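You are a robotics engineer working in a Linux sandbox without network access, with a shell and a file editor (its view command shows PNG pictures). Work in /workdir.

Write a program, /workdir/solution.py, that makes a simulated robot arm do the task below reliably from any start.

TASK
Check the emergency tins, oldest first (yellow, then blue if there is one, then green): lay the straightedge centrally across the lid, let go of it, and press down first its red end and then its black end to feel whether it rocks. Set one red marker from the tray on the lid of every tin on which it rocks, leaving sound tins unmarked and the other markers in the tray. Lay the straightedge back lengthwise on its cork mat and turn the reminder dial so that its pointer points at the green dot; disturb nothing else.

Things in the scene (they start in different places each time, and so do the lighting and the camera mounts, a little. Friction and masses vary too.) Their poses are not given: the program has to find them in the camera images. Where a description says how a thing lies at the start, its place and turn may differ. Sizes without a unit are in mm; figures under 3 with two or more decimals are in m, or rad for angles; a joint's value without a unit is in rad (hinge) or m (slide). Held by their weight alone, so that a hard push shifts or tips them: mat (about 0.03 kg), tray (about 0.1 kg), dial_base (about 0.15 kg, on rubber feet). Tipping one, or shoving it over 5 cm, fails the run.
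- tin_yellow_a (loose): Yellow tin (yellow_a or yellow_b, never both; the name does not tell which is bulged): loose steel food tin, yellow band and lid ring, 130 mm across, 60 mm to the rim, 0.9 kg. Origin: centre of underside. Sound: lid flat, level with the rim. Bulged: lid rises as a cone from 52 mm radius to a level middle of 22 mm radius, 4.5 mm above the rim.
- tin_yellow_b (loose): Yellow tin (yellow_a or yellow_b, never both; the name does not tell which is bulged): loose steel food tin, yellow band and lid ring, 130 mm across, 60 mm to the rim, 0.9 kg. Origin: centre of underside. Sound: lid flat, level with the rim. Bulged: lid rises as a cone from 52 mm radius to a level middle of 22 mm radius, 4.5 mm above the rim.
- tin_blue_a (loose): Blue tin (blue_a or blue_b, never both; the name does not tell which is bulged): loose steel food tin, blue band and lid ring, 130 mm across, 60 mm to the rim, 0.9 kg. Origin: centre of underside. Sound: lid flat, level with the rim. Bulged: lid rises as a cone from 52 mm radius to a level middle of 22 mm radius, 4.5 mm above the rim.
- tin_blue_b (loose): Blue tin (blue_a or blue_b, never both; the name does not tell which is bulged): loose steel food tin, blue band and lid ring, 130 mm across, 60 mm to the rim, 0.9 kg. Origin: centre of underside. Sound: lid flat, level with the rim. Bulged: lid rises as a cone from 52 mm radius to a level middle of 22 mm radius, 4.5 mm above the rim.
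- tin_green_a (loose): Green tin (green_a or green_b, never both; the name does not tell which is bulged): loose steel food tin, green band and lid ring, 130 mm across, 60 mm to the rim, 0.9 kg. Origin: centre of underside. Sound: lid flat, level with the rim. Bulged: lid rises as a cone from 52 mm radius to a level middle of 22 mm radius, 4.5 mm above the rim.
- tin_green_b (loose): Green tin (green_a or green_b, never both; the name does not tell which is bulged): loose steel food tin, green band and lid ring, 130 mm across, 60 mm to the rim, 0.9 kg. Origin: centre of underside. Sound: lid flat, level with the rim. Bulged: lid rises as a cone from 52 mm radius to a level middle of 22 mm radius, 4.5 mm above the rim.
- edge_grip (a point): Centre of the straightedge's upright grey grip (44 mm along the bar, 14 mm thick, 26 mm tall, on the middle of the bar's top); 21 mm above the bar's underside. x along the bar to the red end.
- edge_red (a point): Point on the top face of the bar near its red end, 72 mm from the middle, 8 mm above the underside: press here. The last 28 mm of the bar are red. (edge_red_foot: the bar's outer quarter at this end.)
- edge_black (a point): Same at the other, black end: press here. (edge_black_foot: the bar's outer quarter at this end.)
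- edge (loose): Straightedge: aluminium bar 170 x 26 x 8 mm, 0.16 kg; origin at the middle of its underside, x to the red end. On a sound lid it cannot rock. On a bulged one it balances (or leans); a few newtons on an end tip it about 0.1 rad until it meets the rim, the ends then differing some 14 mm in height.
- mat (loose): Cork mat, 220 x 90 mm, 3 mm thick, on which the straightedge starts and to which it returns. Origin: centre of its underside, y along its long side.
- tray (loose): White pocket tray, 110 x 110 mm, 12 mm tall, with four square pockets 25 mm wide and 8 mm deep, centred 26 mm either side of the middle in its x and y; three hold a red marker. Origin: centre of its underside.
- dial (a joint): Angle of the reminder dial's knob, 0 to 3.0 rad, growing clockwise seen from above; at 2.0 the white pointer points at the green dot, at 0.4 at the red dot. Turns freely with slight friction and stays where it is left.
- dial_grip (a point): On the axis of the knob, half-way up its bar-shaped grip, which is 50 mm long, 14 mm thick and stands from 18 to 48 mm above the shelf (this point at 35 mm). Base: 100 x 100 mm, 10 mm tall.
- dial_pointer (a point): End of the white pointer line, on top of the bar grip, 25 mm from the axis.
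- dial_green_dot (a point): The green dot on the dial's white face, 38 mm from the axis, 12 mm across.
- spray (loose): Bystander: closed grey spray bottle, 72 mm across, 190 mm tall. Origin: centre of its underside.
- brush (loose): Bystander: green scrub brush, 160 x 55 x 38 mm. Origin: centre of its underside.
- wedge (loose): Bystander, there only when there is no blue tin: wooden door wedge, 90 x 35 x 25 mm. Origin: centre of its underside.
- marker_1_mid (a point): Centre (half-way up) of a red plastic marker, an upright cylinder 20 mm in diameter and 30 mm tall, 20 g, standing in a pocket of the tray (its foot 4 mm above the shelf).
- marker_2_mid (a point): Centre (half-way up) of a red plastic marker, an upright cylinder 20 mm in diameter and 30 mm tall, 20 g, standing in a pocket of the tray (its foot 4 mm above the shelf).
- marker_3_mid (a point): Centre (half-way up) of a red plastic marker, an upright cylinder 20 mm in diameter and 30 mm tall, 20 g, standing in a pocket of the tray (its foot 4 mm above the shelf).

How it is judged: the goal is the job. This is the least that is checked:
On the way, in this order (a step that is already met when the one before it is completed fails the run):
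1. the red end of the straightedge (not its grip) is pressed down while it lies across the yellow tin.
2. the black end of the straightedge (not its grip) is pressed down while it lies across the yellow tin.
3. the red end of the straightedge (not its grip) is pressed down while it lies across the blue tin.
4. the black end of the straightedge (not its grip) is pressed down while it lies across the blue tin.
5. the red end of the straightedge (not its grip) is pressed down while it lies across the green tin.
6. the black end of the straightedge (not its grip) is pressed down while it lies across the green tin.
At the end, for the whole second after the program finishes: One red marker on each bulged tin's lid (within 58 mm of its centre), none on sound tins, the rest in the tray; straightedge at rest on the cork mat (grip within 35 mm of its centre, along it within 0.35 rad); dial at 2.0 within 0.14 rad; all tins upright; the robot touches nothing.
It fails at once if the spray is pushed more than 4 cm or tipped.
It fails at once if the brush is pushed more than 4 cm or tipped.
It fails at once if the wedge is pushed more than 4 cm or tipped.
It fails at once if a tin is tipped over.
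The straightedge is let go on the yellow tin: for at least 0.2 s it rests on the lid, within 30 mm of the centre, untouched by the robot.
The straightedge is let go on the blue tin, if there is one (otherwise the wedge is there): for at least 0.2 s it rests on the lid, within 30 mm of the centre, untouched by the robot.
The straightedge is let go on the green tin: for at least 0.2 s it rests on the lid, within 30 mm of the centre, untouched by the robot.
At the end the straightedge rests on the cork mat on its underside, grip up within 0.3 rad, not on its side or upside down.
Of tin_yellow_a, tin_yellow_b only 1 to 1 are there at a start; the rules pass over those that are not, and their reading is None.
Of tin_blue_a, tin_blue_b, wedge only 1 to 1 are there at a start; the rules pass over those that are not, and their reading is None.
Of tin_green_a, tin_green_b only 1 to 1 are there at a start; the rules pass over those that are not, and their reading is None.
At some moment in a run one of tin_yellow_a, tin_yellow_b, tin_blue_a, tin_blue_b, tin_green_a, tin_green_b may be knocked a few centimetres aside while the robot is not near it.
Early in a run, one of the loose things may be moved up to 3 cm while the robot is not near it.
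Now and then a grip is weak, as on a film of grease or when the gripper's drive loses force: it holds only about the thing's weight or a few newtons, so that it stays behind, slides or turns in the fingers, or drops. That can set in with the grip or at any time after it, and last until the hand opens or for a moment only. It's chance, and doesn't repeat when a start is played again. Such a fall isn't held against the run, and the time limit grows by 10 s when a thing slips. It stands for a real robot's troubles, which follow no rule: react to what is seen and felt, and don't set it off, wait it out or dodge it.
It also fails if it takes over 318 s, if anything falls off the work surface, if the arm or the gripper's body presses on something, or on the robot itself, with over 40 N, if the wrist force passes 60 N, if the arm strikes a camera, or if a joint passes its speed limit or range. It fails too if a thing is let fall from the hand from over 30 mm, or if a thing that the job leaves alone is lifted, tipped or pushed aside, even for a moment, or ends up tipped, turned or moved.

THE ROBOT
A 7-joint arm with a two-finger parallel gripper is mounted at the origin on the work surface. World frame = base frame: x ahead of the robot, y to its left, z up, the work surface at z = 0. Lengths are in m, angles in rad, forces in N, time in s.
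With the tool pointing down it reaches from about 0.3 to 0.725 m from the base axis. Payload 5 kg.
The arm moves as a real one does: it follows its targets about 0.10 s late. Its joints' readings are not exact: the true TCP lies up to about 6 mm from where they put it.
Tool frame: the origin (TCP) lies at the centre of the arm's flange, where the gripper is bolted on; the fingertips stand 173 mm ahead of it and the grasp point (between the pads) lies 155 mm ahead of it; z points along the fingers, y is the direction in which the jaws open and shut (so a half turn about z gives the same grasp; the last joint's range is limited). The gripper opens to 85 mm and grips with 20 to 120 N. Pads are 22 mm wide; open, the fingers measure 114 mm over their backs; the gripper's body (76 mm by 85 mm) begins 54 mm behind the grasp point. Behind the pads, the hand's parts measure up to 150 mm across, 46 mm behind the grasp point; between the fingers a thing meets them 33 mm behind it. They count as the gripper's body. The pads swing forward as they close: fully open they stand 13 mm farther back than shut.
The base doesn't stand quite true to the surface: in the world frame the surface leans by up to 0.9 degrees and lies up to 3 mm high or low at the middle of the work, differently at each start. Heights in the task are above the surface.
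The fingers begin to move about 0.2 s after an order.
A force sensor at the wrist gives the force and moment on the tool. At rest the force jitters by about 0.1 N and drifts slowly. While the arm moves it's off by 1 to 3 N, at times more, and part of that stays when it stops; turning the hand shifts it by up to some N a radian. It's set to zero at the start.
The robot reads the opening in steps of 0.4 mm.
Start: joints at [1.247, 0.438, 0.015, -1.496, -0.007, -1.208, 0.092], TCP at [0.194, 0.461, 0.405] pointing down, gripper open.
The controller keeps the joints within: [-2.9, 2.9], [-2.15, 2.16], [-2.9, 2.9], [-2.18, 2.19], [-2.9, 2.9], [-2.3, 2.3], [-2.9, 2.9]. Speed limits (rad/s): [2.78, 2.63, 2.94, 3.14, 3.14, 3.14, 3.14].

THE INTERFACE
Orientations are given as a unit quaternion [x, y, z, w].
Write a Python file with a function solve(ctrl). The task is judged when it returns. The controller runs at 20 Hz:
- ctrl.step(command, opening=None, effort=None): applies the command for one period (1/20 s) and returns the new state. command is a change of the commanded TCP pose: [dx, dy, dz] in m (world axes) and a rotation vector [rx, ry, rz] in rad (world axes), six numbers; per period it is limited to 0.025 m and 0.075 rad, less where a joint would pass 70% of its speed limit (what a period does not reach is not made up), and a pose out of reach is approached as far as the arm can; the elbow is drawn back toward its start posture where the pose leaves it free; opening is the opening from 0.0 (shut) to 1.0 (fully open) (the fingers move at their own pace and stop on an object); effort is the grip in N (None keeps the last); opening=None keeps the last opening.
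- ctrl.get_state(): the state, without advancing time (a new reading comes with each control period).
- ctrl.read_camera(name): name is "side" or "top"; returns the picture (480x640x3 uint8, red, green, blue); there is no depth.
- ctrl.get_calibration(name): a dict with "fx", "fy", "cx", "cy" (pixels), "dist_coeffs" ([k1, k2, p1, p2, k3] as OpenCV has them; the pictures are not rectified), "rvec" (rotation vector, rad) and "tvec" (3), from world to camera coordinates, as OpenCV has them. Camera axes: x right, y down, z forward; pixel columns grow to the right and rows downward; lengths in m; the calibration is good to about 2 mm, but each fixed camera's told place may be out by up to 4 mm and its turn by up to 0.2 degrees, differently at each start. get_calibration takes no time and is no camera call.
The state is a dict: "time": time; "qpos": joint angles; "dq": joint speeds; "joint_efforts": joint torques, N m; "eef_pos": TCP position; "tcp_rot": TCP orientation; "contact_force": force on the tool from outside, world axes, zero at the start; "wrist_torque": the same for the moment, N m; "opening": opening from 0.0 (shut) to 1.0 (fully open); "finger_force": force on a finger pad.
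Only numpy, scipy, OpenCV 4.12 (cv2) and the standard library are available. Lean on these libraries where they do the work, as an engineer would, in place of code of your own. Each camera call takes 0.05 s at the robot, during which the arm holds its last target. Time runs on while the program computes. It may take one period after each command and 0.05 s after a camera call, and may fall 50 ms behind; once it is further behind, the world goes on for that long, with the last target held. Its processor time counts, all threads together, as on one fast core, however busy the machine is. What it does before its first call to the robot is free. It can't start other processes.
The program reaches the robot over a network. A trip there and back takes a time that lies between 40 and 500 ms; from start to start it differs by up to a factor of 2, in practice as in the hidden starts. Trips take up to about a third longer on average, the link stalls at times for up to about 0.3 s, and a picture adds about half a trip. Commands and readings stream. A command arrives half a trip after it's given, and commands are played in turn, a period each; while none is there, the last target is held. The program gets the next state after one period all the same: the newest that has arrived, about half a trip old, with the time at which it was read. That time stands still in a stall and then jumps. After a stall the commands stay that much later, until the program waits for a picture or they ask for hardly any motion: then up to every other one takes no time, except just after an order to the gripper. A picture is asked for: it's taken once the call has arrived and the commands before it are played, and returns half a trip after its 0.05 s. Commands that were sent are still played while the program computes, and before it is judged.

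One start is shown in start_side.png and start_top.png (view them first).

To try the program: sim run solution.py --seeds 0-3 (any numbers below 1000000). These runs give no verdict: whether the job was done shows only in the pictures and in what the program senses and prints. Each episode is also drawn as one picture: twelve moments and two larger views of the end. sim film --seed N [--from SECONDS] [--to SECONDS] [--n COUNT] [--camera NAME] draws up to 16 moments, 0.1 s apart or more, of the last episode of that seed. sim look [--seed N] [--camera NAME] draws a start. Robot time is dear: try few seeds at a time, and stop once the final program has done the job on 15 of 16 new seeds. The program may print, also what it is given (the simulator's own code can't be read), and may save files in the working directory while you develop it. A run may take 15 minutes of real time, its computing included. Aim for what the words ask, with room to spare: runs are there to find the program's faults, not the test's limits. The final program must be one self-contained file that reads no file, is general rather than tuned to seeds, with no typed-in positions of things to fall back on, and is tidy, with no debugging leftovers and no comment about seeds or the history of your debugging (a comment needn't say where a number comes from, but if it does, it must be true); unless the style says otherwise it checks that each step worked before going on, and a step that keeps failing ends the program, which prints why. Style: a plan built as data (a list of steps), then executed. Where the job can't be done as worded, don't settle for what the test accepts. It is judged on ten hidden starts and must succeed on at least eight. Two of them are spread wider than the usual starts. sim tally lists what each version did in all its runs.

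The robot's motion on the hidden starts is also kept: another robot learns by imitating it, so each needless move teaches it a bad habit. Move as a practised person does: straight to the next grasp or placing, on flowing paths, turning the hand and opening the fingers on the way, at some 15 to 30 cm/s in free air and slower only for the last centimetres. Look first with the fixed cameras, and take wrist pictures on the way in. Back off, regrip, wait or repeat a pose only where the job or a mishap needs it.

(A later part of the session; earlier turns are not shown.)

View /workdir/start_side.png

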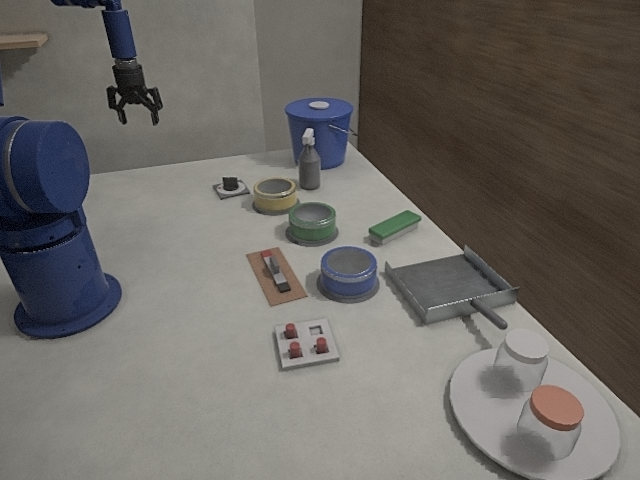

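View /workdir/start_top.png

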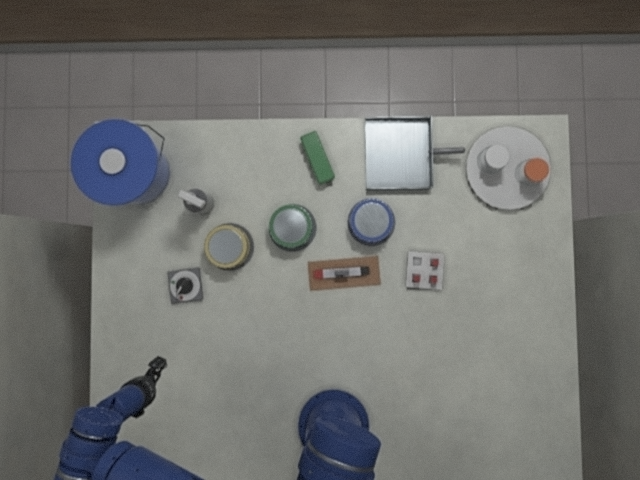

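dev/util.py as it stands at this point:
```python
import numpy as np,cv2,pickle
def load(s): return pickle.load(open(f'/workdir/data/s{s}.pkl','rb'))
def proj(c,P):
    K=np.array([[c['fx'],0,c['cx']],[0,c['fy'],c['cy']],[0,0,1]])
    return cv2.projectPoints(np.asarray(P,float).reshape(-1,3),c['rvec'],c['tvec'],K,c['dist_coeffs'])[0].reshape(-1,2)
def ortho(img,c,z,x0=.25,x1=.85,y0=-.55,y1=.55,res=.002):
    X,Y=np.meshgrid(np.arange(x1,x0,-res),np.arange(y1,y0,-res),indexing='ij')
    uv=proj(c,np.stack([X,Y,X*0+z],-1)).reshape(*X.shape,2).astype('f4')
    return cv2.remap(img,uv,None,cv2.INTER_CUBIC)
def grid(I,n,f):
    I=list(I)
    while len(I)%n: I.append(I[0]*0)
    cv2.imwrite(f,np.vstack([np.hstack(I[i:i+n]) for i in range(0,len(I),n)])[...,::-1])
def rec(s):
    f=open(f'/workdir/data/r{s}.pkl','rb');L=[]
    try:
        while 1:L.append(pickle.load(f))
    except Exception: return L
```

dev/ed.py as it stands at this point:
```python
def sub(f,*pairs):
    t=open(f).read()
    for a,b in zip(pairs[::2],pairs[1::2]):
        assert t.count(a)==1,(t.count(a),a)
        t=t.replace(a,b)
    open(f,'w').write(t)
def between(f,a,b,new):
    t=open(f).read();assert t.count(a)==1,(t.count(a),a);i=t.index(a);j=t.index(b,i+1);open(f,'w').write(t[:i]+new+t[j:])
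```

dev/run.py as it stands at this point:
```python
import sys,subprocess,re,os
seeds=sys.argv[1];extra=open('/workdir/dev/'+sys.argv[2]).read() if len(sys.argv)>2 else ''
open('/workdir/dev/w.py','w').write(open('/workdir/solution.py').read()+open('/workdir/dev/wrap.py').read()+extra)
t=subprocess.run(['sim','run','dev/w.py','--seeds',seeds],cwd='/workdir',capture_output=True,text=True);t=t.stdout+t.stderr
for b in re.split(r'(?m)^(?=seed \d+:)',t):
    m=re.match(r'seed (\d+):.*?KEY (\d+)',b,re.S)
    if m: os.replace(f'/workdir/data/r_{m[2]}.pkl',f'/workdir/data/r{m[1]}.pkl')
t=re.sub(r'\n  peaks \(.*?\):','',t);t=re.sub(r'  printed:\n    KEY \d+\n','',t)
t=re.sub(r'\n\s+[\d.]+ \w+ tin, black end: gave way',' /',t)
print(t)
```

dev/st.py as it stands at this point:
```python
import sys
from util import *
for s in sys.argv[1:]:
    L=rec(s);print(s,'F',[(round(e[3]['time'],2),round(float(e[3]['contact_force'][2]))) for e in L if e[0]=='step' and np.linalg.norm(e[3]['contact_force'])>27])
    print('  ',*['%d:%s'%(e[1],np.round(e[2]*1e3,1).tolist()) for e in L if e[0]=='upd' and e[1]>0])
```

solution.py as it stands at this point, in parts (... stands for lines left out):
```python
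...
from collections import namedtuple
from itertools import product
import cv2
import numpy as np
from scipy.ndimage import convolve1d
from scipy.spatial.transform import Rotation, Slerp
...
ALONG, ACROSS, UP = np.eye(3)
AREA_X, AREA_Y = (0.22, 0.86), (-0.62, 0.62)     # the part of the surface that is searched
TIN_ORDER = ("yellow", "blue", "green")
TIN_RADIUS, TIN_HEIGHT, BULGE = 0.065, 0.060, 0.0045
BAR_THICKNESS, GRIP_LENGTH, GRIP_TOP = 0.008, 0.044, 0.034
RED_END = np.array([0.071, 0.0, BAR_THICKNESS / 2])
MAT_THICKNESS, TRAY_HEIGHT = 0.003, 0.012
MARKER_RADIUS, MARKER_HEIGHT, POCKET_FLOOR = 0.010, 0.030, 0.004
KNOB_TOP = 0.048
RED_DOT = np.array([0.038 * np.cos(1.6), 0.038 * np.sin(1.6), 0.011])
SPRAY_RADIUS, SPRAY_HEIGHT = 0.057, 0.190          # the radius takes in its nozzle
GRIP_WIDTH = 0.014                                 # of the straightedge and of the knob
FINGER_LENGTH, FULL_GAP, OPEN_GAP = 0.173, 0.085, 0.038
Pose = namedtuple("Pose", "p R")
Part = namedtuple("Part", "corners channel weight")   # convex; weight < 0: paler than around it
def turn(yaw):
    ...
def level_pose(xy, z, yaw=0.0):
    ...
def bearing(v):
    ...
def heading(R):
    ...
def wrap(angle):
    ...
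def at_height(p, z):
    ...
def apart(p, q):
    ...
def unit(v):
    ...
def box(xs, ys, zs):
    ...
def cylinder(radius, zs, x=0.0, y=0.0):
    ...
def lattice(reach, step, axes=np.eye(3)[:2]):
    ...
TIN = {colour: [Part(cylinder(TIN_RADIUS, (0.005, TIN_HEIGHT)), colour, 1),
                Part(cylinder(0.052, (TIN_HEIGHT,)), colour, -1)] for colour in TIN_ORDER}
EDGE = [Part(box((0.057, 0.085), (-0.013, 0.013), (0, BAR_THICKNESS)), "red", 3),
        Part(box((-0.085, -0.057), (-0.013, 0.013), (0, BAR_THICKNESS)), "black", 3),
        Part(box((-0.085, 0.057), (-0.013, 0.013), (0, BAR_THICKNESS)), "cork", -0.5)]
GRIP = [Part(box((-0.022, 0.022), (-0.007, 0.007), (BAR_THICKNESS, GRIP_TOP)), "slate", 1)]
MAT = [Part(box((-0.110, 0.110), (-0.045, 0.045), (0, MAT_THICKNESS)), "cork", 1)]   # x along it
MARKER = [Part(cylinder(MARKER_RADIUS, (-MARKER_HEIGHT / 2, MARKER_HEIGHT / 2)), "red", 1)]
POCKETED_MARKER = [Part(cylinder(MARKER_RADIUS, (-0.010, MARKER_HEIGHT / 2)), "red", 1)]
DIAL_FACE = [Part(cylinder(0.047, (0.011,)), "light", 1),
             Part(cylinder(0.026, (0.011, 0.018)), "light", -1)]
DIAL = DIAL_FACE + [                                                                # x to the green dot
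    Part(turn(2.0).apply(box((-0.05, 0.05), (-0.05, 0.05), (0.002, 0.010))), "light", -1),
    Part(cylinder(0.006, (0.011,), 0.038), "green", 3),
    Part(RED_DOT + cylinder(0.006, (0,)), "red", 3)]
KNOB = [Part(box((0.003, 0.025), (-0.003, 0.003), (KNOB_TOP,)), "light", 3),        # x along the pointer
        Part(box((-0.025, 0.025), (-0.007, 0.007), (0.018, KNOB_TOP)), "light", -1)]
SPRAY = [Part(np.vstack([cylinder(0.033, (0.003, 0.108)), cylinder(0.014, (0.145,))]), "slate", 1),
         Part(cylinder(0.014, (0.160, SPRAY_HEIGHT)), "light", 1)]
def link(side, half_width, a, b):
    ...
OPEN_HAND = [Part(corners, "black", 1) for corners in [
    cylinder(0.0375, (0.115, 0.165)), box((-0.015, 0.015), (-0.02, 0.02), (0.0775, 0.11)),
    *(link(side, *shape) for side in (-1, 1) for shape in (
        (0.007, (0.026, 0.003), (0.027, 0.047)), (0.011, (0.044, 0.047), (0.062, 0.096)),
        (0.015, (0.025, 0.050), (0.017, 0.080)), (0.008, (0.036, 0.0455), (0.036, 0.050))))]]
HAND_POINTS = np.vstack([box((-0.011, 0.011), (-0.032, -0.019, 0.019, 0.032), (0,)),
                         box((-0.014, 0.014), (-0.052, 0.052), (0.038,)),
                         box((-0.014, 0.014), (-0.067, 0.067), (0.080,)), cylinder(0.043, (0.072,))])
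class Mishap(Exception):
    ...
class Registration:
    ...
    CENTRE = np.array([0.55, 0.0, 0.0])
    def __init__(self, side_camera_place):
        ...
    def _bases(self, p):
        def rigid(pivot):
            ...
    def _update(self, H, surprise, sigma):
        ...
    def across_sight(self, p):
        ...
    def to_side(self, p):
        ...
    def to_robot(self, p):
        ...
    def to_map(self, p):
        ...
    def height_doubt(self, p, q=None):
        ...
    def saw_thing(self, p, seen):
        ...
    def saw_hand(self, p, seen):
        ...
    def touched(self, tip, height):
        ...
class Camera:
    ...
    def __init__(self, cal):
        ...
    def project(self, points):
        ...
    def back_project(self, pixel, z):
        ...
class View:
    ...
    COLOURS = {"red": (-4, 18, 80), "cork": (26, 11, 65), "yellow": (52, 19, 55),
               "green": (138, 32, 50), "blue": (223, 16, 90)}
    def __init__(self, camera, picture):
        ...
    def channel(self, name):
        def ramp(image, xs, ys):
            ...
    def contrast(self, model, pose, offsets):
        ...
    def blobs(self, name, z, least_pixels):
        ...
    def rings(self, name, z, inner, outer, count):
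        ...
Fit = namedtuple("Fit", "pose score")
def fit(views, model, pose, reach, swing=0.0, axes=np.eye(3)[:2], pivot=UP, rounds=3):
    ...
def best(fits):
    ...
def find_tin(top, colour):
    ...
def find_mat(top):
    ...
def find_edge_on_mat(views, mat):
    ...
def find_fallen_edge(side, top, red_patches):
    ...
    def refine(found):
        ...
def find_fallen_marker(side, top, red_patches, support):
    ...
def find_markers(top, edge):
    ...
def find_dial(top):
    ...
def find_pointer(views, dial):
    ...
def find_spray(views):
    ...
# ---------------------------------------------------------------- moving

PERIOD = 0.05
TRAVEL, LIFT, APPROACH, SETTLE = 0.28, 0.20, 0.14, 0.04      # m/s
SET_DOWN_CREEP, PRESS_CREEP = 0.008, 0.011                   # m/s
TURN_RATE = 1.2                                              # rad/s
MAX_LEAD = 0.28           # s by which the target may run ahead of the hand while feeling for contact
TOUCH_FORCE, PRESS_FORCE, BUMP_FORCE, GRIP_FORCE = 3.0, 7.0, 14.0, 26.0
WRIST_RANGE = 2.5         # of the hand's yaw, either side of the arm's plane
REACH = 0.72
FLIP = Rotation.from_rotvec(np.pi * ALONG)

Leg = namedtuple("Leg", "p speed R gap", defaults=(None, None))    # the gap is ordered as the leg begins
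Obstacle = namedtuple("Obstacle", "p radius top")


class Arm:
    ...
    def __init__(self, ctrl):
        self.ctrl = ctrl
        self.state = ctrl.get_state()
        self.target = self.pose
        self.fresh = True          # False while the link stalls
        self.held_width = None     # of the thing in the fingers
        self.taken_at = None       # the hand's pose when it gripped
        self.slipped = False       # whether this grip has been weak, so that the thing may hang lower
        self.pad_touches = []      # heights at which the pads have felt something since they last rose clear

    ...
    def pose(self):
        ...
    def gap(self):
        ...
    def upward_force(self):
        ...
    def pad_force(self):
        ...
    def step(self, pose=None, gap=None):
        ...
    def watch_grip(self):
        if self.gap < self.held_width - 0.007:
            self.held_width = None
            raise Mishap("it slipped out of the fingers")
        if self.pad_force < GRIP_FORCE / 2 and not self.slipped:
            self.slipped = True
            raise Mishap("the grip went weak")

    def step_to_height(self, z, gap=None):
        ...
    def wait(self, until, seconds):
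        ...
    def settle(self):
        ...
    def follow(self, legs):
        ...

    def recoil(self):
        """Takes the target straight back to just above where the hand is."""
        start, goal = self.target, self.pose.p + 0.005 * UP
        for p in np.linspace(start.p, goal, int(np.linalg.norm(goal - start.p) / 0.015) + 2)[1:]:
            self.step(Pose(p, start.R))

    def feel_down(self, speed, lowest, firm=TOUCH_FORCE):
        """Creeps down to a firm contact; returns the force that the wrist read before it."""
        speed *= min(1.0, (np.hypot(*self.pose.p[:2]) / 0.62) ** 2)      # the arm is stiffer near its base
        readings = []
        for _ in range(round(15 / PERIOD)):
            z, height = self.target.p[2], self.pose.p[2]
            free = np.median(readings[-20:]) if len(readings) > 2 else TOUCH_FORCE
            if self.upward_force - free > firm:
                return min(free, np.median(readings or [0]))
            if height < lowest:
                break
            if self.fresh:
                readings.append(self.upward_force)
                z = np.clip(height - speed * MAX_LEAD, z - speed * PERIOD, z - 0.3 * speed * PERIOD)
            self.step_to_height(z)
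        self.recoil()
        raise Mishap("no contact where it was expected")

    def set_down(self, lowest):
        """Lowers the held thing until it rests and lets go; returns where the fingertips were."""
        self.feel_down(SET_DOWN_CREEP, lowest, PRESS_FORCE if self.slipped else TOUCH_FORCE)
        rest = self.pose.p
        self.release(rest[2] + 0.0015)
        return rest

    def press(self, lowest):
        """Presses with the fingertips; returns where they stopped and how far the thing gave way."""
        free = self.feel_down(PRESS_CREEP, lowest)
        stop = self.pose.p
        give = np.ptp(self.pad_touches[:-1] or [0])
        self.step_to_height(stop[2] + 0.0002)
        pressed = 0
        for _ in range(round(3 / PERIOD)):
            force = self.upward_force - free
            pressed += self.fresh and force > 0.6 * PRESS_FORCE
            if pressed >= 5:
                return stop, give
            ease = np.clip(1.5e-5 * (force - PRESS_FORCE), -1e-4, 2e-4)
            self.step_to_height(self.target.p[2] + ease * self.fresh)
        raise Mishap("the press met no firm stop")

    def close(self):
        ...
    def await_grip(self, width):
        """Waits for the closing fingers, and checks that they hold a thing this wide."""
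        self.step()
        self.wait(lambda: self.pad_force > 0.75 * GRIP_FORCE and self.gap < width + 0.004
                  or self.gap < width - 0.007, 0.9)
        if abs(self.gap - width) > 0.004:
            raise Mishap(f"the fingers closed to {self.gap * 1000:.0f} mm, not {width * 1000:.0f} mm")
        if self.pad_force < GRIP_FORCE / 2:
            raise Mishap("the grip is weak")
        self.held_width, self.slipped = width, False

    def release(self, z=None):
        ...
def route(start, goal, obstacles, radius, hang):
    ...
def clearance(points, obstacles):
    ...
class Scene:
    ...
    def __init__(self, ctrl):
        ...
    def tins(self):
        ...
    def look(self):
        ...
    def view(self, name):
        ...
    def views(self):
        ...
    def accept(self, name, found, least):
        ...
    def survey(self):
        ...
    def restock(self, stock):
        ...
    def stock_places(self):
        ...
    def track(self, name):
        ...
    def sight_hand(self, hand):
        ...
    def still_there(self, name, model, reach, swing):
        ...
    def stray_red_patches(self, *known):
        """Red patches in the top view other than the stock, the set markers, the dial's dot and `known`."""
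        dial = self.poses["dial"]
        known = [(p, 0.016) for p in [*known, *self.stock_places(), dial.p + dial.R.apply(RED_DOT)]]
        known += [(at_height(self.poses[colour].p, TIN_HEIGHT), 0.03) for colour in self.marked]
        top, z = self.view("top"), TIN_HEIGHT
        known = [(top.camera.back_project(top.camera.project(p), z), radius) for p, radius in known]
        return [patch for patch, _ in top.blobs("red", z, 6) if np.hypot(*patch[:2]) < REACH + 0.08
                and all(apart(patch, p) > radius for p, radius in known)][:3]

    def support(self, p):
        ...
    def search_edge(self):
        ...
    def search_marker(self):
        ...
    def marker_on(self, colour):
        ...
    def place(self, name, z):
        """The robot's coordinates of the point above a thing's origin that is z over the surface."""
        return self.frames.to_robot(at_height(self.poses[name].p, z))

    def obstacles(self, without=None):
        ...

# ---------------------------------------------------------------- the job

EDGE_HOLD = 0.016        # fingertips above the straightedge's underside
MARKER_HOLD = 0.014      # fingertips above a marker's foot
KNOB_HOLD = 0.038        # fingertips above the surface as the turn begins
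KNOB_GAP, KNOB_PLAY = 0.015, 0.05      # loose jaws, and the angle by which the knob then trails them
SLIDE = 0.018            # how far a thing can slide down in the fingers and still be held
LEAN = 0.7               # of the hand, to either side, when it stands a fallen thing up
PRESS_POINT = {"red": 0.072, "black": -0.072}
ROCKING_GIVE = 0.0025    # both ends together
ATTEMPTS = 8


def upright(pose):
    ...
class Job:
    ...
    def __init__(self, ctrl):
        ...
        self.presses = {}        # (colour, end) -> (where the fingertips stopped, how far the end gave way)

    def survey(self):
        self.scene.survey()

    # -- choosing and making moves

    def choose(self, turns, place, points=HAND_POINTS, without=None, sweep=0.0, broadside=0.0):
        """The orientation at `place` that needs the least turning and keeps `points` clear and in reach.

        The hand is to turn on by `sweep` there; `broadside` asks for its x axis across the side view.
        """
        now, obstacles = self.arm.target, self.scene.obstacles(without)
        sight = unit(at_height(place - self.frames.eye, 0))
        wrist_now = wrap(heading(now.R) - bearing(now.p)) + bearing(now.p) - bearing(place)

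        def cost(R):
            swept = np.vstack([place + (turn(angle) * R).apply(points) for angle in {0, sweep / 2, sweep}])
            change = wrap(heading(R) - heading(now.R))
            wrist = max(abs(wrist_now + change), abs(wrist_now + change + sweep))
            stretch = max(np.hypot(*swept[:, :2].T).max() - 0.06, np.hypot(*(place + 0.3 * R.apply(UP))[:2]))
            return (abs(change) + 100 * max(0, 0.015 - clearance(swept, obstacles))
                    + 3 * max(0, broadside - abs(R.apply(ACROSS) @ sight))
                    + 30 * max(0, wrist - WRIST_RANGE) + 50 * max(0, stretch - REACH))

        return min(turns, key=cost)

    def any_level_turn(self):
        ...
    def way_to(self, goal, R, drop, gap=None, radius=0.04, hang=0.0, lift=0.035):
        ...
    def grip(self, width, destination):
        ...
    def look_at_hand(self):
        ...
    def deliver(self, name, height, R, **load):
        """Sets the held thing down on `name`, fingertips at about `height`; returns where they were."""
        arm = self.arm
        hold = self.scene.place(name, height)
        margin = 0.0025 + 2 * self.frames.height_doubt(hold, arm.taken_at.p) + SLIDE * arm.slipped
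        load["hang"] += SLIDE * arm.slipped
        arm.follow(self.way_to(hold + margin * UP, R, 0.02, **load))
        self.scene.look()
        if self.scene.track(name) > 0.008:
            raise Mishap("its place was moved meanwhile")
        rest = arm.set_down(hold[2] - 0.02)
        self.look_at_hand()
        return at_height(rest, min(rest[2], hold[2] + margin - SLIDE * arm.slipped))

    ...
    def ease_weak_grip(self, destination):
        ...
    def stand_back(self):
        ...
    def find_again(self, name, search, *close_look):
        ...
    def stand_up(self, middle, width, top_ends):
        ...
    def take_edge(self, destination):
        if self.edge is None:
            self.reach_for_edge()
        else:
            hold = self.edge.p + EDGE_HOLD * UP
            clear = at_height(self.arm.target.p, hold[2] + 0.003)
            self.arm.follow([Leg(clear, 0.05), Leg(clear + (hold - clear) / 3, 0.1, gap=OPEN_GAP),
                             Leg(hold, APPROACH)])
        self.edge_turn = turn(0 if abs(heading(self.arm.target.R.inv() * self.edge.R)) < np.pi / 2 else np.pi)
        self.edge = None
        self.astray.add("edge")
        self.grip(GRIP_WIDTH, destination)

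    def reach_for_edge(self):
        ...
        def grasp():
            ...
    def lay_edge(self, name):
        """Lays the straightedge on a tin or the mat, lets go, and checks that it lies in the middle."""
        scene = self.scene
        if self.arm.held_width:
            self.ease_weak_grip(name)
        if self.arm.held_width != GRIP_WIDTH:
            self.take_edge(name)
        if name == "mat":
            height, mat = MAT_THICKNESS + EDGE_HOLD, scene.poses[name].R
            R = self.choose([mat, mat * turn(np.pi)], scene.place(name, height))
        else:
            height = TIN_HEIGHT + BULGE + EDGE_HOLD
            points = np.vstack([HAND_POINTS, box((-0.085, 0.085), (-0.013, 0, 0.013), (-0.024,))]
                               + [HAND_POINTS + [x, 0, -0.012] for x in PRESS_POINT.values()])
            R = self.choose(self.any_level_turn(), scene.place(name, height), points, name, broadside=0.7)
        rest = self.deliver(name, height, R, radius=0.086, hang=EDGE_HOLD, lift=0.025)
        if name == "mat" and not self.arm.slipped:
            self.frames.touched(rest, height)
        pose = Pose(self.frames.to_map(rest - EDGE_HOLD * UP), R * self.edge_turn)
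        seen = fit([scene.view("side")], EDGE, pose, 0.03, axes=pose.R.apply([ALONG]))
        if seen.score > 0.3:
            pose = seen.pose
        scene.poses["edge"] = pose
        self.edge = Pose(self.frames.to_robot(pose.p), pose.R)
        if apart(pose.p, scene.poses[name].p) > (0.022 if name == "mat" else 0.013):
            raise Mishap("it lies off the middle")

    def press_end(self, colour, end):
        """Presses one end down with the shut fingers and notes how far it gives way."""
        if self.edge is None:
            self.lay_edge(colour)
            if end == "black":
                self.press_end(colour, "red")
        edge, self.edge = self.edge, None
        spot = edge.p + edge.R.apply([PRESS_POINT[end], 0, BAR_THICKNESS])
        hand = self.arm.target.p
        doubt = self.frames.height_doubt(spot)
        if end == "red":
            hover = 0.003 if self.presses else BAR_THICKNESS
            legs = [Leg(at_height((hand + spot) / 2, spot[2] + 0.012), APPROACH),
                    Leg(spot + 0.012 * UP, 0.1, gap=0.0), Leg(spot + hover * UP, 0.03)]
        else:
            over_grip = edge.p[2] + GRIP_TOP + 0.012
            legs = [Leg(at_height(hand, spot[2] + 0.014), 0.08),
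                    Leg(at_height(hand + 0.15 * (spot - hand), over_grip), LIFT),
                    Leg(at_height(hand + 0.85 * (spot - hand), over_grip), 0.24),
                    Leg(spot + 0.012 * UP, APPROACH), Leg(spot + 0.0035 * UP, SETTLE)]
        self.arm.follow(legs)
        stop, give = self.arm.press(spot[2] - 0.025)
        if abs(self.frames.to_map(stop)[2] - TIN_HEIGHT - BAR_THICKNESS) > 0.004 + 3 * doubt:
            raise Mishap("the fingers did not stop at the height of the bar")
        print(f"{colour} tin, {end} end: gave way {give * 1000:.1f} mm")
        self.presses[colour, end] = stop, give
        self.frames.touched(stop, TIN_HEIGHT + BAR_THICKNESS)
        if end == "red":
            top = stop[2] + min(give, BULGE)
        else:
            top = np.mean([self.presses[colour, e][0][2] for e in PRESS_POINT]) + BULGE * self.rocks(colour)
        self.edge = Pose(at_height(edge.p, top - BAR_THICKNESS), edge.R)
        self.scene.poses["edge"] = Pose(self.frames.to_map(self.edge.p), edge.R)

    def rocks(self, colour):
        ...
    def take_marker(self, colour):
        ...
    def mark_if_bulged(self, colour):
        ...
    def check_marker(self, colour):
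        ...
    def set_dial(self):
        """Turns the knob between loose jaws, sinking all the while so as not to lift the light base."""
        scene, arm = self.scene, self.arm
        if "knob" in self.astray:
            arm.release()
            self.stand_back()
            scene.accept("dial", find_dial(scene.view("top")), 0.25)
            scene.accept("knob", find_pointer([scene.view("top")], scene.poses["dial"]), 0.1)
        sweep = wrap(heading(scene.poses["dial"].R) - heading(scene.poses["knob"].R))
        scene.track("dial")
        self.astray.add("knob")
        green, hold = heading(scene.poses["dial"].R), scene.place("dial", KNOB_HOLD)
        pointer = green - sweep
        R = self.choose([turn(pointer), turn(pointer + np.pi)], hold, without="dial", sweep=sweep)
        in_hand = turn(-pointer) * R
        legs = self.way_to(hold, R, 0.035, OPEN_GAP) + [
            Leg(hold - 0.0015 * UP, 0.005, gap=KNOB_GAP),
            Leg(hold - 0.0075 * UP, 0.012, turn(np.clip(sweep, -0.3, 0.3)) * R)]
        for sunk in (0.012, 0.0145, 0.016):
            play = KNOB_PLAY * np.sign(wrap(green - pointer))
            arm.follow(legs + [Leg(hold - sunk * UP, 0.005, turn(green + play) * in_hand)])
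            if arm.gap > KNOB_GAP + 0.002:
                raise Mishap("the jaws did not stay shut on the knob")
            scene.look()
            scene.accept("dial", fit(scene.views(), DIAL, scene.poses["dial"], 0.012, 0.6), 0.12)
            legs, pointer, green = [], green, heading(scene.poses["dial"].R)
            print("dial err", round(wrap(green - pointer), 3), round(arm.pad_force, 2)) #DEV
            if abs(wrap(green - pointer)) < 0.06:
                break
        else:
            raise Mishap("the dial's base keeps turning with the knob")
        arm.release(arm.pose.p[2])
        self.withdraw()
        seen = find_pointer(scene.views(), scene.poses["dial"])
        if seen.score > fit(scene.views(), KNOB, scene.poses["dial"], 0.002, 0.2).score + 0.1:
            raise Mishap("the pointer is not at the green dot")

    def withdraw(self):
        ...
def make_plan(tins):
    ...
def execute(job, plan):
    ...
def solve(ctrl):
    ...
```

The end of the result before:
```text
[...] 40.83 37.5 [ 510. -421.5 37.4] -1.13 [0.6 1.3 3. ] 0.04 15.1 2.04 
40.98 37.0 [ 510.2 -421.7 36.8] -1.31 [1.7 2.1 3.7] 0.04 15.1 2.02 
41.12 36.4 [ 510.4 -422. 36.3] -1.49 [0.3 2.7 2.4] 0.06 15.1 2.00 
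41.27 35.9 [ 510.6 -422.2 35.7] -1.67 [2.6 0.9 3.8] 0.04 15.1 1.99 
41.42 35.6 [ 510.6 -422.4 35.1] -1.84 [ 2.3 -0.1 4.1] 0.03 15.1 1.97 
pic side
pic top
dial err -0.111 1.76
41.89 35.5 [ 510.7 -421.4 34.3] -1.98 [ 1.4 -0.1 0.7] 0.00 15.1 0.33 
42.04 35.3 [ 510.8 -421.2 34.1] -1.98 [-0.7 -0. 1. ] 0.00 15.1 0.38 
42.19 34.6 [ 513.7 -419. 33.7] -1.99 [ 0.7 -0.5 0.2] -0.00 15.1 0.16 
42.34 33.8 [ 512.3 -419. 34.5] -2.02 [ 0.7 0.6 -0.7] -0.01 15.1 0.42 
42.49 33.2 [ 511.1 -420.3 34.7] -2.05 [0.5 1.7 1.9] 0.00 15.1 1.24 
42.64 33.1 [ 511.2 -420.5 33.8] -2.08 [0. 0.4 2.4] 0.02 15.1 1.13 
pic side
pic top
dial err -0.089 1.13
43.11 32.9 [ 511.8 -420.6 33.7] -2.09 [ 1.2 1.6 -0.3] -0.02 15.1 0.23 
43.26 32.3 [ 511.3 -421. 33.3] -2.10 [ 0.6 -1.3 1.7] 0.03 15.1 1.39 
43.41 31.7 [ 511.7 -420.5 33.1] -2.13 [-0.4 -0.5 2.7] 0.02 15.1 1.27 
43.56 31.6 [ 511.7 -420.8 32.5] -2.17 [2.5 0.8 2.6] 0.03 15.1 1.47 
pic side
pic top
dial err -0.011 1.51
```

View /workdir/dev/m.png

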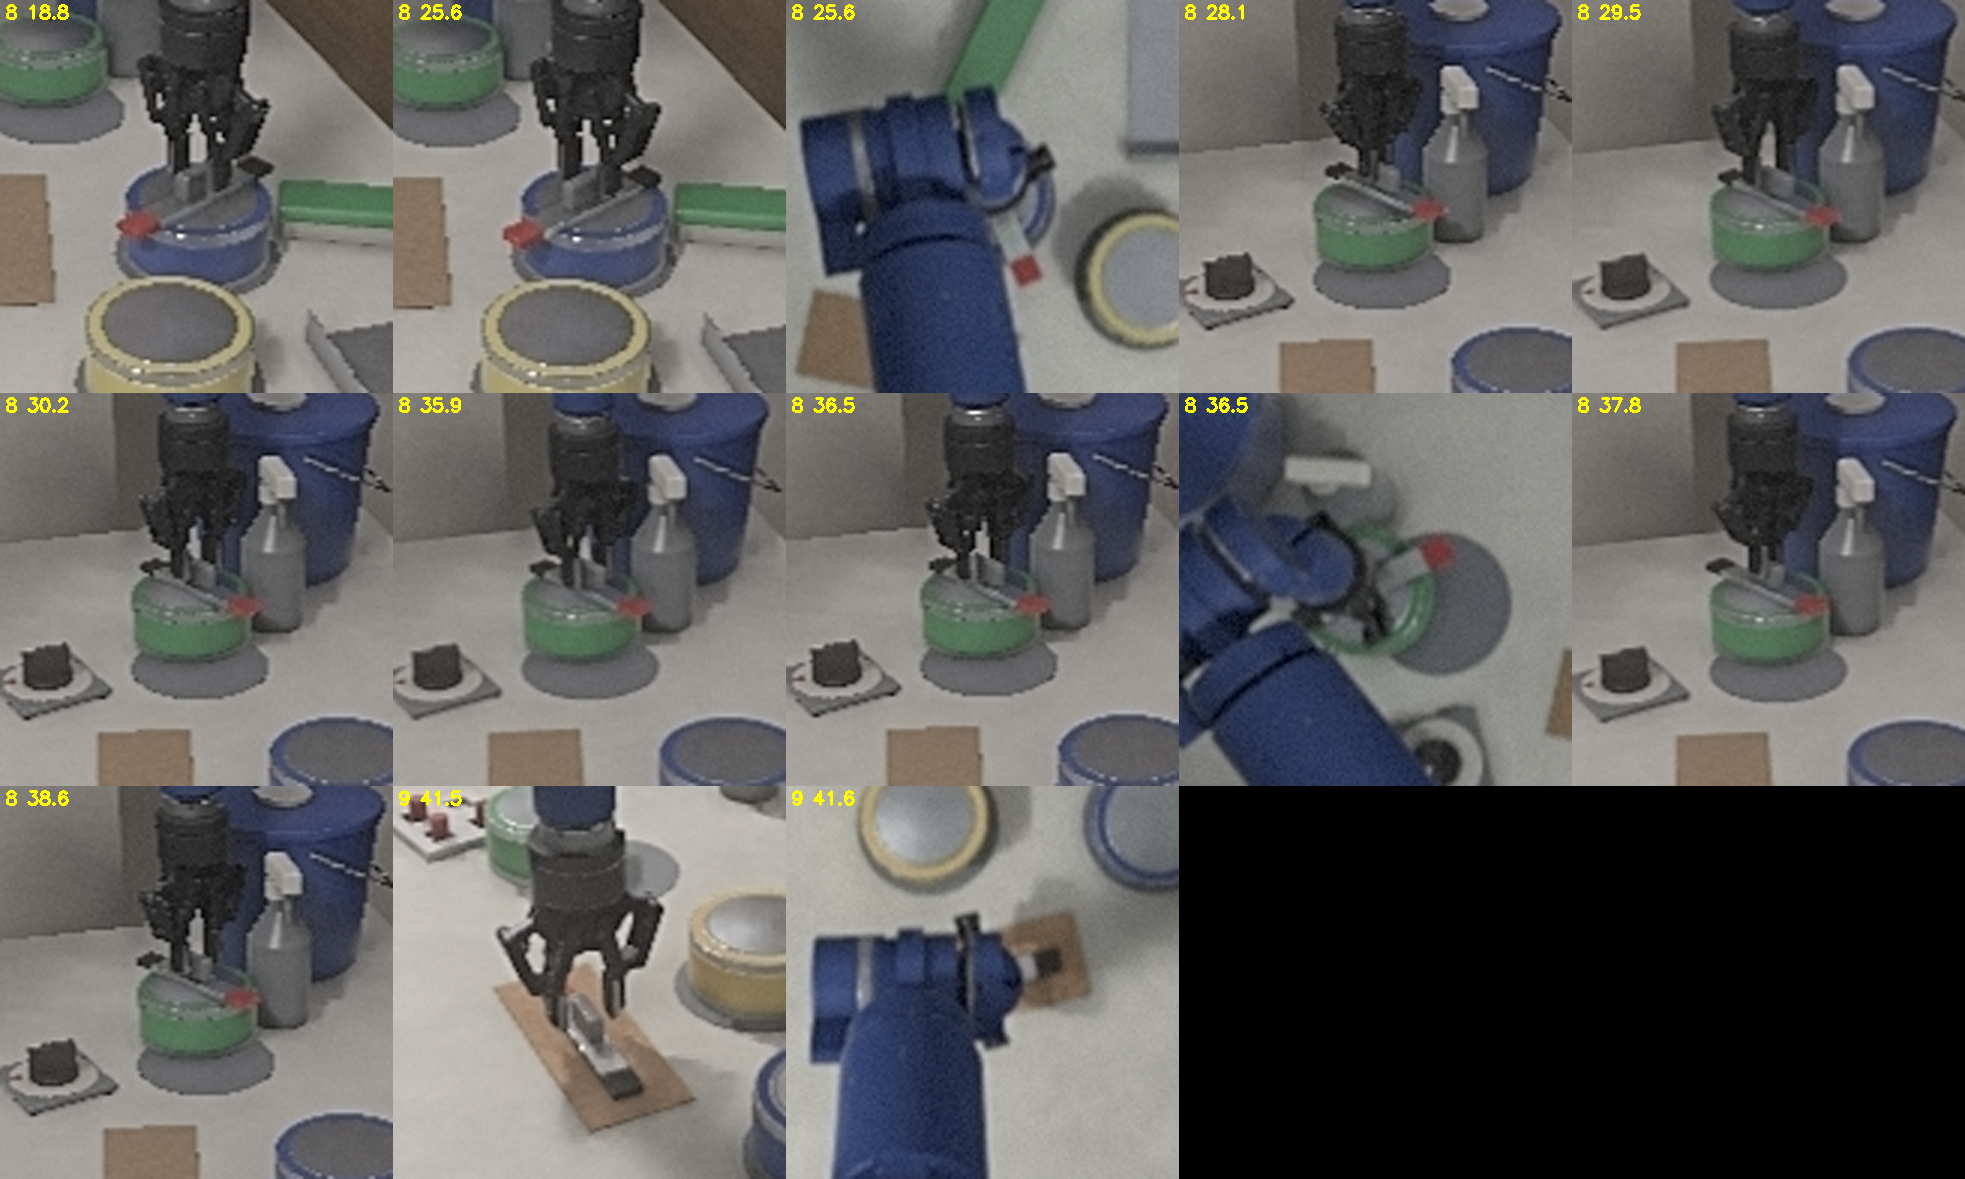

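```bash
cd /workdir/dev; python3 - <<'E'
import sys;sys.path.insert(0,'..')
from util import *
from solution import *
np.set_printoptions(precision=2,suppress=True,linewidth=200)
L=rec(8);p=None;i=0
for e in L:
    if e[0]=='step':
        s=e[3];p=(s['eef_pos'] if p is None else p)+e[1][:3];i+=1
        if 21.8<s['time']<25 and i%4==0:print('%.2f'%s['time'],s['qpos'],p*1e3,(s['eef_pos']-p)*1e3)
    if e[0]=='sight':print('sight',(s['eef_pos']-p)*1e3)
for sd in range(3,11):
    S=[e[3] for e in rec(sd) if e[0]=='step'][:-90];q=np.array([s['qpos'] for s in S]);t=np.diff([s['time'] for s in S])
    print(sd,q.min(0),q.max(0),'stale',(t==0).sum())
class C:
    def __init__(s,d):s.d=d
    def get_calibration(s,n):return s.d['cal_'+n]
    def read_camera(s,n):return s.d[n][0]
R=[]
for sd in range(40):
    sc=Scene(C(load(sd)));sc.survey();r=lambda p:np.hypot(*p[:2])
    R.append([max(r(sc.poses[c].p) for c in sc.tins),max(map(r,sc.stock_places())),r(sc.poses['dial'].p),-r(sc.poses['mat'].p),-min(apart(sc.poses[c].p,sc.poses['spray'].p) for c in sc.tins)])
R=np.array(R)
for k in range(5):print([(int(i),round(float(R[i,k]),3)) for i in np.argsort(-R[:,k])[:5]])
E
```

```text
sight [-0.57 -0.33  1.86]
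sight [0.79 0.05 0.4 ]
sight [-0.37  1.25 -3.27]
21.82 [ 0.01  0.82  0.13 -1.19 -0.11 -1.13 -0.32] [661.8   25.92 283.62] [-32.31 -22.88  -2.24]
22.02 [ 0.02  0.9   0.18 -0.99 -0.16 -1.25 -0.28] [703.34  46.9  282.58] [-32.64 -22.     6.17]
22.23 [ 0.04  1.03  0.26 -0.75 -0.22 -1.38 -0.25] [727.24  58.98 267.79] [-16.69 -13.27  14.44]
22.43 [ 0.05  1.12  0.31 -0.61 -0.28 -1.43 -0.24] [734.76  62.77 253.5 ] [-4.54 -5.5   9.18]
22.62 [ 0.05  1.15  0.32 -0.58 -0.3  -1.44 -0.24] [734.89  62.84 249.23] [-0.46 -2.43  1.37]
22.82 [ 0.05  1.15  0.33 -0.58 -0.3  -1.44 -0.23] [734.89  62.84 248.02] [-0.15 -1.67  2.61]
23.02 [ 0.05  1.15  0.33 -0.58 -0.3  -1.44 -0.23] [734.89  62.84 247.05] [ 0.07 -0.63  3.44]
23.23 [ 0.05  1.15  0.33 -0.59 -0.31 -1.44 -0.23] [734.89  62.84 246.12] [0.05 0.32 2.74]
23.43 [ 0.05  1.15  0.33 -0.59 -0.31 -1.43 -0.23] [734.89  62.84 245.06] [0.13 1.03 2.83]
23.62 [ 0.05  1.15  0.34 -0.59 -0.31 -1.43 -0.23] [734.89  62.84 243.59] [0.05 1.51 2.46]
23.82 [ 0.05  1.15  0.34 -0.59 -0.31 -1.43 -0.23] [734.89  62.84 246.84] [ 0.15  1.69 -0.88]
24.02 [ 0.05  1.15  0.34 -0.59 -0.31 -1.43 -0.23] [734.89  62.84 248.46] [ 0.31  2.   -2.49]
24.23 [ 0.05  1.15  0.34 -0.59 -0.32 -1.43 -0.23] [732.12  61.44 255.34] [ 3.16  3.91 -9.38]
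24.43 [ 0.05  1.13  0.34 -0.63 -0.3  -1.42 -0.23] [716.17  53.38 255.96] [13.41 13.72 -9.94]
24.62 [ 0.04  1.09  0.31 -0.7  -0.28 -1.38 -0.22] [728.34  67.93 251.51] [-7.56 -6.54  0.41]
24.82 [ 0.05  1.12  0.33 -0.64 -0.29 -1.41 -0.22] [724.18  65.22 255.81] [ 4.92  2.43 -5.38]
sight [0.41 0.21 0.43]
sight [ 0.17 -0.43 -1.73]
sight [-0.2  -0.02 -2.33]
sight [0.51 0.36 0.66]
3 [-0.47  0.4  -0.39 -1.88 -0.24 -1.37 -2.17] [ 1.25  1.06  0.27 -0.77  0.42 -0.59  1.51] stale 0
4 [-0.6   0.35 -0.18 -1.91 -0.17 -1.24 -2.32] [ 1.25  1.08  0.2  -0.96  0.18 -0.66  1.43] stale 4
5 [-0.62  0.38 -0.26 -1.83 -0.2  -1.29 -2.36] [ 1.25  1.02  0.23 -0.88  0.28 -0.72  0.15] stale 3
6 [-0.75  0.36 -0.12 -1.87 -0.23 -1.32 -2.36] [ 1.25  1.03  0.26 -0.83  0.11 -0.72  0.09] stale 2
7 [-0.65  0.41 -0.14 -1.96 -0.18 -1.25 -2.4 ] [ 1.25  0.98  0.2  -0.96  0.15 -0.71  0.09] stale 9
8 [-0.46  0.42 -0.25 -1.74 -0.53 -1.62 -1.79] [ 1.25  1.21  0.61 -0.37  0.26 -0.74  1.9 ] stale 0
9 [-0.42  0.35 -0.24 -1.93 -0.2  -1.27 -2.23] [ 1.25  1.01  0.22 -0.9   0.24 -0.63  1.06] stale 0
10 [-0.74  0.32 -0.17 -1.96 -0.25 -1.35 -2.36] [ 1.25  1.07  0.27 -0.75  0.09 -0.69  0.09] stale 2
[(20, 0.717), (13, 0.709), (2, 0.708), (30, 0.707), (8, 0.707)]
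[(29, 0.715), (21, 0.698), (23, 0.695), (16, 0.694), (19, 0.689)]
[(27, 0.697), (22, 0.692), (23, 0.681), (15, 0.677), (17, 0.661)]
[(17, -0.43), (1, -0.432), (29, -0.433), (39, -0.435), (3, -0.444)]
[(13, -0.125), (29, -0.128), (8, -0.131), (31, -0.134), (34, -0.14)]
```

```bash
cd /workdir/dev; python3 - <<'E'
from ed import *
F='../solution.py'
sub(F,'TOUCH_FORCE, PRESS_FORCE, BUMP_FORCE, GRIP_FORCE = 3.0, 7.0, 14.0, 26.0','REST_FORCE, FIRM_FORCE, PRESS_FORCE, BUMP_FORCE = 1.5, 3.0, 7.0, 14.0      # N at the wrist\nGRIP_FORCE, WEAK_GRIP = 20.0, 12.0                                         # N on a pad',
'self.pad_force < GRIP_FORCE / 2 and','self.pad_force < WEAK_GRIP and','self.pad_force < GRIP_FORCE / 2:','self.pad_force < WEAK_GRIP:',
'lowest, firm=TOUCH_FORCE)','lowest, firm)','if len(readings) > 2 else TOUCH_FORCE','if len(readings) > 6 else FIRM_FORCE','if self.slipped else TOUCH_FORCE','if self.slipped else REST_FORCE',
'feel_down(PRESS_CREEP, lowest)','feel_down(PRESS_CREEP, lowest, FIRM_FORCE)',
'''        self.taken_at = None       # the hand's pose when it gripped
''','''        self.taken_at = None       # the hand's target when it gripped
        self.taken_high = 0.0      # how far above that target it really was
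''','''        self.held_width, self.slipped = width, False
''','''        self.held_width, self.slipped = width, False
        self.taken_high = self.pose.p[2] - self.taken_at.p[2]
''',
'''            stretch = max(np.hypot(*swept[:, :2].T).max() - 0.06, np.hypot(*(place + 0.3 * R.apply(UP))[:2]))
''','''            wrists = place + R.apply([[x, 0, 0.3] for x in stations])
''','50 * max(0, stretch - REACH))','50 * max(0, np.hypot(*wrists[:, :2].T).max() - EASY_REACH))',
'REACH = 0.72\n','EASY_REACH = 0.69         # farther out the arm follows its height poorly\n','< REACH + 0.08','< EASY_REACH + 0.12',
'def choose(self, turns, place, points=HAND_POINTS, without=None, sweep=0.0, broadside=0.0):','def choose(self, turns, place, without=None, sweep=0.0, stations=(0.0,), load=(), broadside=0.0):',
'''keeps `points` clear and in reach.

        The hand is to turn on by `sweep` there; `broadside` asks for its x axis across the side view.
        """
''','''keeps the hand clear and in reach.

        There the hand is to turn on by `sweep` and to visit `stations` along its x axis.  `load` are
        further points to keep clear, and `broadside` asks for the x axis to lie across the side view.
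        """
        points = np.vstack([*(HAND_POINTS + x * ALONG for x in stations), *load])
''',
'''            points = np.vstack([HAND_POINTS, box((-0.085, 0.085), (-0.013, 0, 0.013), (-0.024,))]
                               + [HAND_POINTS + [x, 0, -0.012] for x in PRESS_POINT.values()])
            R = self.choose(self.any_level_turn(), scene.place(name, height), points, name, broadside=0.7)
''','''            dipped_ends = box((-0.085, 0.085), (-0.013, 0, 0.013), (-0.024,))
            R = self.choose(self.any_level_turn(), scene.place(name, height), without=name,
                            stations=np.linspace(*PRESS_POINT.values(), 5), load=dipped_ends, broadside=0.7)
''',
'''"""Sets the held thing down on `name`, fingertips at about `height`; returns where they were."""
        arm = self.arm
        hold = self.scene.place(name, height)
''','''"""Sets the held thing down on `name`, its holding point at about `height`; returns that point."""
        arm = self.arm
        hold = self.scene.place(name, height + arm.taken_high)
''','hold[2] + margin - SLIDE * arm.slipped))','hold[2] + margin - SLIDE * arm.slipped) - arm.taken_high)',
'''hold[2] + 0.003)
            self.arm.follow([Leg(clear, 0.05), Leg(clear + (hold - clear) / 3, 0.1, gap=OPEN_GAP),
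                             Leg(hold, APPROACH)])''','''hold[2] + 0.008)
            nearer = at_height(clear + (hold - clear) / 3, clear[2])
            self.arm.follow([Leg(clear, 0.065), Leg(nearer, 0.1, gap=OPEN_GAP), Leg(hold, APPROACH)])''',
'GRIP_TOP + 0.012','GRIP_TOP + 0.016','spot[2] + 0.012), APPROACH),\n                    Leg(spot + 0.012 * UP, 0.1, gap=0.0), Leg(spot + hover * UP, 0.03)]','spot[2] + 0.015), APPROACH),\n                    Leg(spot + 0.014 * UP, 0.1, gap=0.0), Leg(spot + hover * UP, 0.035)]',
'''        if apart(pose.p, scene.poses[name].p) > (''','''        if apart(self.edge.p, scene.place(name, height)) > (''',
'''        """The robot's coordinates of the point above a thing's origin that is z over the surface."""
        return self.frames.to_robot(at_height(self.poses[name].p, z))
''','''        """Where the robot works on a thing, z over the surface: its middle, but shy of a close spray bottle."""
        p = self.poses[name].p
        away = at_height(p - self.poses["spray"].p, 0)
        if name in TIN_ORDER:
            p = p + unit(away) * np.clip(0.135 - np.linalg.norm(away), 0, 0.008)
        return self.frames.to_robot(at_height(p, z))
''',
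'SLIDE = 0.018 ','BASE_DRAG = 0.05         # angle by which the base follows the knob during a long turn\nSLIDE = 0.018 ',
'''            play = KNOB_PLAY * np.sign(wrap(green - pointer))
            arm.follow(legs + [Leg(hold - sunk * UP, 0.005, turn(green + play) * in_hand)])
''','''            left = wrap(green - pointer)
            pointer = green + np.clip(left / 4, -BASE_DRAG, BASE_DRAG)
            arm.follow(legs + [Leg(hold - sunk * UP, 0.005, turn(pointer + KNOB_PLAY * np.sign(left)) * in_hand)])
''','legs, pointer, green = [], green, heading','legs, green = [], heading')
E
cat > inj.py <<'E'

PLAN={}
def inject(r):
    # open the fingers during the n-th carry, after this share of the way
    import random
    kind,nth,share=PLAN[r.key]
    st={'n':0,'on':None,'left':0};dl=Job.deliver;step=r.step
    def deliver(s,name,height,R,**k):
        if (kind=='edge')==('radius' in k):
            st['n']+=1
            if st['n']==nth: st['on']=(s.arm,s.arm.target.p,s.scene.poses[name].p)
        return dl(s,name,height,R,**k)
    Job.deliver=deliver
    def st2(c,opening=None,effort=None):
        if st['on']:
            a,p,q=st['on']
            if apart(a.target.p,p)>share*apart(p,q): st['on']=None;st['left']=5;print('INJECT');opening=(a.held_width+.003)/.085
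        elif st['left']:
            st['left']-=1
            if not st['left']:opening=0
        return step(c,opening,effort)
    r.step=st2
    ac=Scene.accept
    def accept(s,n,f,l):
        if r.t>1 and n in('edge','marker') and f.pose: print('found',n,round(f.score,2),f.pose.p*1e3,np.degrees(f.pose.R.as_euler('xyz')))
        ac(s,n,f,l)
    Scene.accept=accept
E
cat > mk.py <<'E'
import sys
from util import *
P={}
for a in sys.argv[1:]:
    s,k,n,f=a.split(',');P['%08d'%(int(abs(load(s)['cal_top']['tvec'][0])*1e9)%10**8)]=(k,int(n),float(f))
open('inj2.py','w').write(open('inj.py').read()+'PLAN=%r\n'%P)
E
python3 mk.py 11,edge,1,.6 12,marker,1,.4 13,edge,2,.5 14,marker,1,.6; python3 run.py 11-14 inj2.py;python3 st.py 11 12 13 14 | grep F
```

```text
seed 11: ran (71.9 s, 2.07 s of it while the program computed) {'wrist_N': 25.22, 'joint_speed': 0.6}
    4.9 lay_edge yellow: the grip went weak
    5.2 lay_edge yellow: it slipped out of the fingers
    7.4 lay_edge yellow: the grip went weak
    7.5 lay_edge yellow: it slipped out of the fingers
    10.7 INJECT
    10.9 lay_edge yellow: the grip went weak
    11.3 lay_edge yellow: it slipped out of the fingers
    13.5 found edge 0.61 [ 584.9 -145.4   59.3] [  0.    0.  122.6]
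    23.8 yellow tin, red end: gave way 0.0 mm / 0.0 mm
    27.5 green: moved by 52 mm
    35.4 blue tin, red end: gave way 4.2 mm / 4.3 mm
    46.5 green tin, red end: gave way 0.0 mm / 0.0 mm
    65.3 dial err 0.028 1.65
    66.9 Done. Marked: blue
    70.3 END edge 0.81 off 4 ang 0.00 | dial ptr 0.08 hand 0.01 base moved [-3.6 -4. ] -0.06 | y(1) b(0)[-2.3  5.3] g(50) tray 2
seed 12: stopped at 50.57 s: the force at the wrist passed 60 N (50.57 s, 0.65 s of it while the program computed) {'wrist_N': 71.29, 'joint_speed': 0.38}
  printed:
    /workdir/dev/w.py:893: UserWarning: Gimbal lock detected. Setting third angle to zero since it is not possible to uniquely determine all angles.
      search()
    KEY 00224196
    10.9 yellow tin, red end: gave way 0.0 mm / 0.0 mm
    21.3 blue tin, red end: gave way 3.8 mm / 5.2 mm
    25.4 yellow: moved by 69 mm
    33.1 green tin, red end: gave way 4.4 mm / 4.0 mm
    45.0 INJECT
    45.3 mark_if_bulged blue: the grip went weak
    45.6 mark_if_bulged blue: it slipped out of the fingers
    47.9 found marker 0.89 [ 529.1 -322.3   11.5] [50.9 90.   0. ]
seed 13: ran (73.64 s, 2.84 s of it while the program computed) {'wrist_N': 20.84, 'joint_speed': 0.41}
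    11.6 yellow tin, red end: gave way 4.8 mm / 3.8 mm
    17.4 INJECT
    17.7 lay_edge green: the grip went weak
    18.0 lay_edge green: it slipped out of the fingers
    20.0 found edge 0.43 [599.  -17.7  18.9] [ -0.4  11.5 114.9]
    24.1 lay_edge green: the fingers closed to 5 mm, not 14 mm
    26.6 found edge 0.43 [606.7 -13.8   1. ] [  0.    0.  113.1]
    36.2 green tin, red end: gave way 4.5 mm / 4.1 mm
    51.0 yellow: moved by 59 mm
    51.0 mark_if_bulged yellow: its place was moved meanwhile
    67.0 dial err 0.017 1.7
    68.8 Done. Marked: green, yellow
    72.0 END edge 0.77 off 4 ang 0.01 | dial ptr -0.07 hand -0.02 base moved [-2.2 -2.2] -0.03 | y(60)[-8.  -2.2] g(1)[ 1.5 -4. ] tray 1
seed 14: ran (54.06 s, 0.56 s of it while the program computed) {'wrist_N': 44.5, 'joint_speed': 0.37}
    11.3 yellow tin, red end: gave way 4.4 mm / 4.4 mm
    23.8 green tin, red end: gave way 0.0 mm / 0.0 mm
    35.5 INJECT
    35.8 mark_if_bulged yellow: the grip went weak
    36.0 mark_if_bulged yellow: the hand bumped into something
    36.1 mark_if_bulged yellow: it slipped out of the fingers
    38.4 found marker 0.92 [517.8 337.4  77.3] [0. 0. 0.]
    47.6 dial err -0.017 1.79
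    49.2 Done. Marked: yellow
    52.4 END edge 0.83 off 3 ang 0.00 | dial ptr -0.01 hand 0.02 base moved [-0.9 -2.2] -0.07 | y(0)[-3.1 -1.7] g(39) tray 2
seed 11 drawn, picture: /workdir/pics/film_65_11.png
seed 12 drawn, picture: /workdir/pics/film_65_12.png
seed 13 drawn, picture: /workdir/pics/film_65_13.png
seed 14 drawn, picture: /workdir/pics/film_65_14.png
4 run

11 F []
12 F []
13 F []
14 F [(35.94, 49), (35.99, 42), (36.04, 37), (36.09, 35), (41.48, 39), (41.53, 45)]
```

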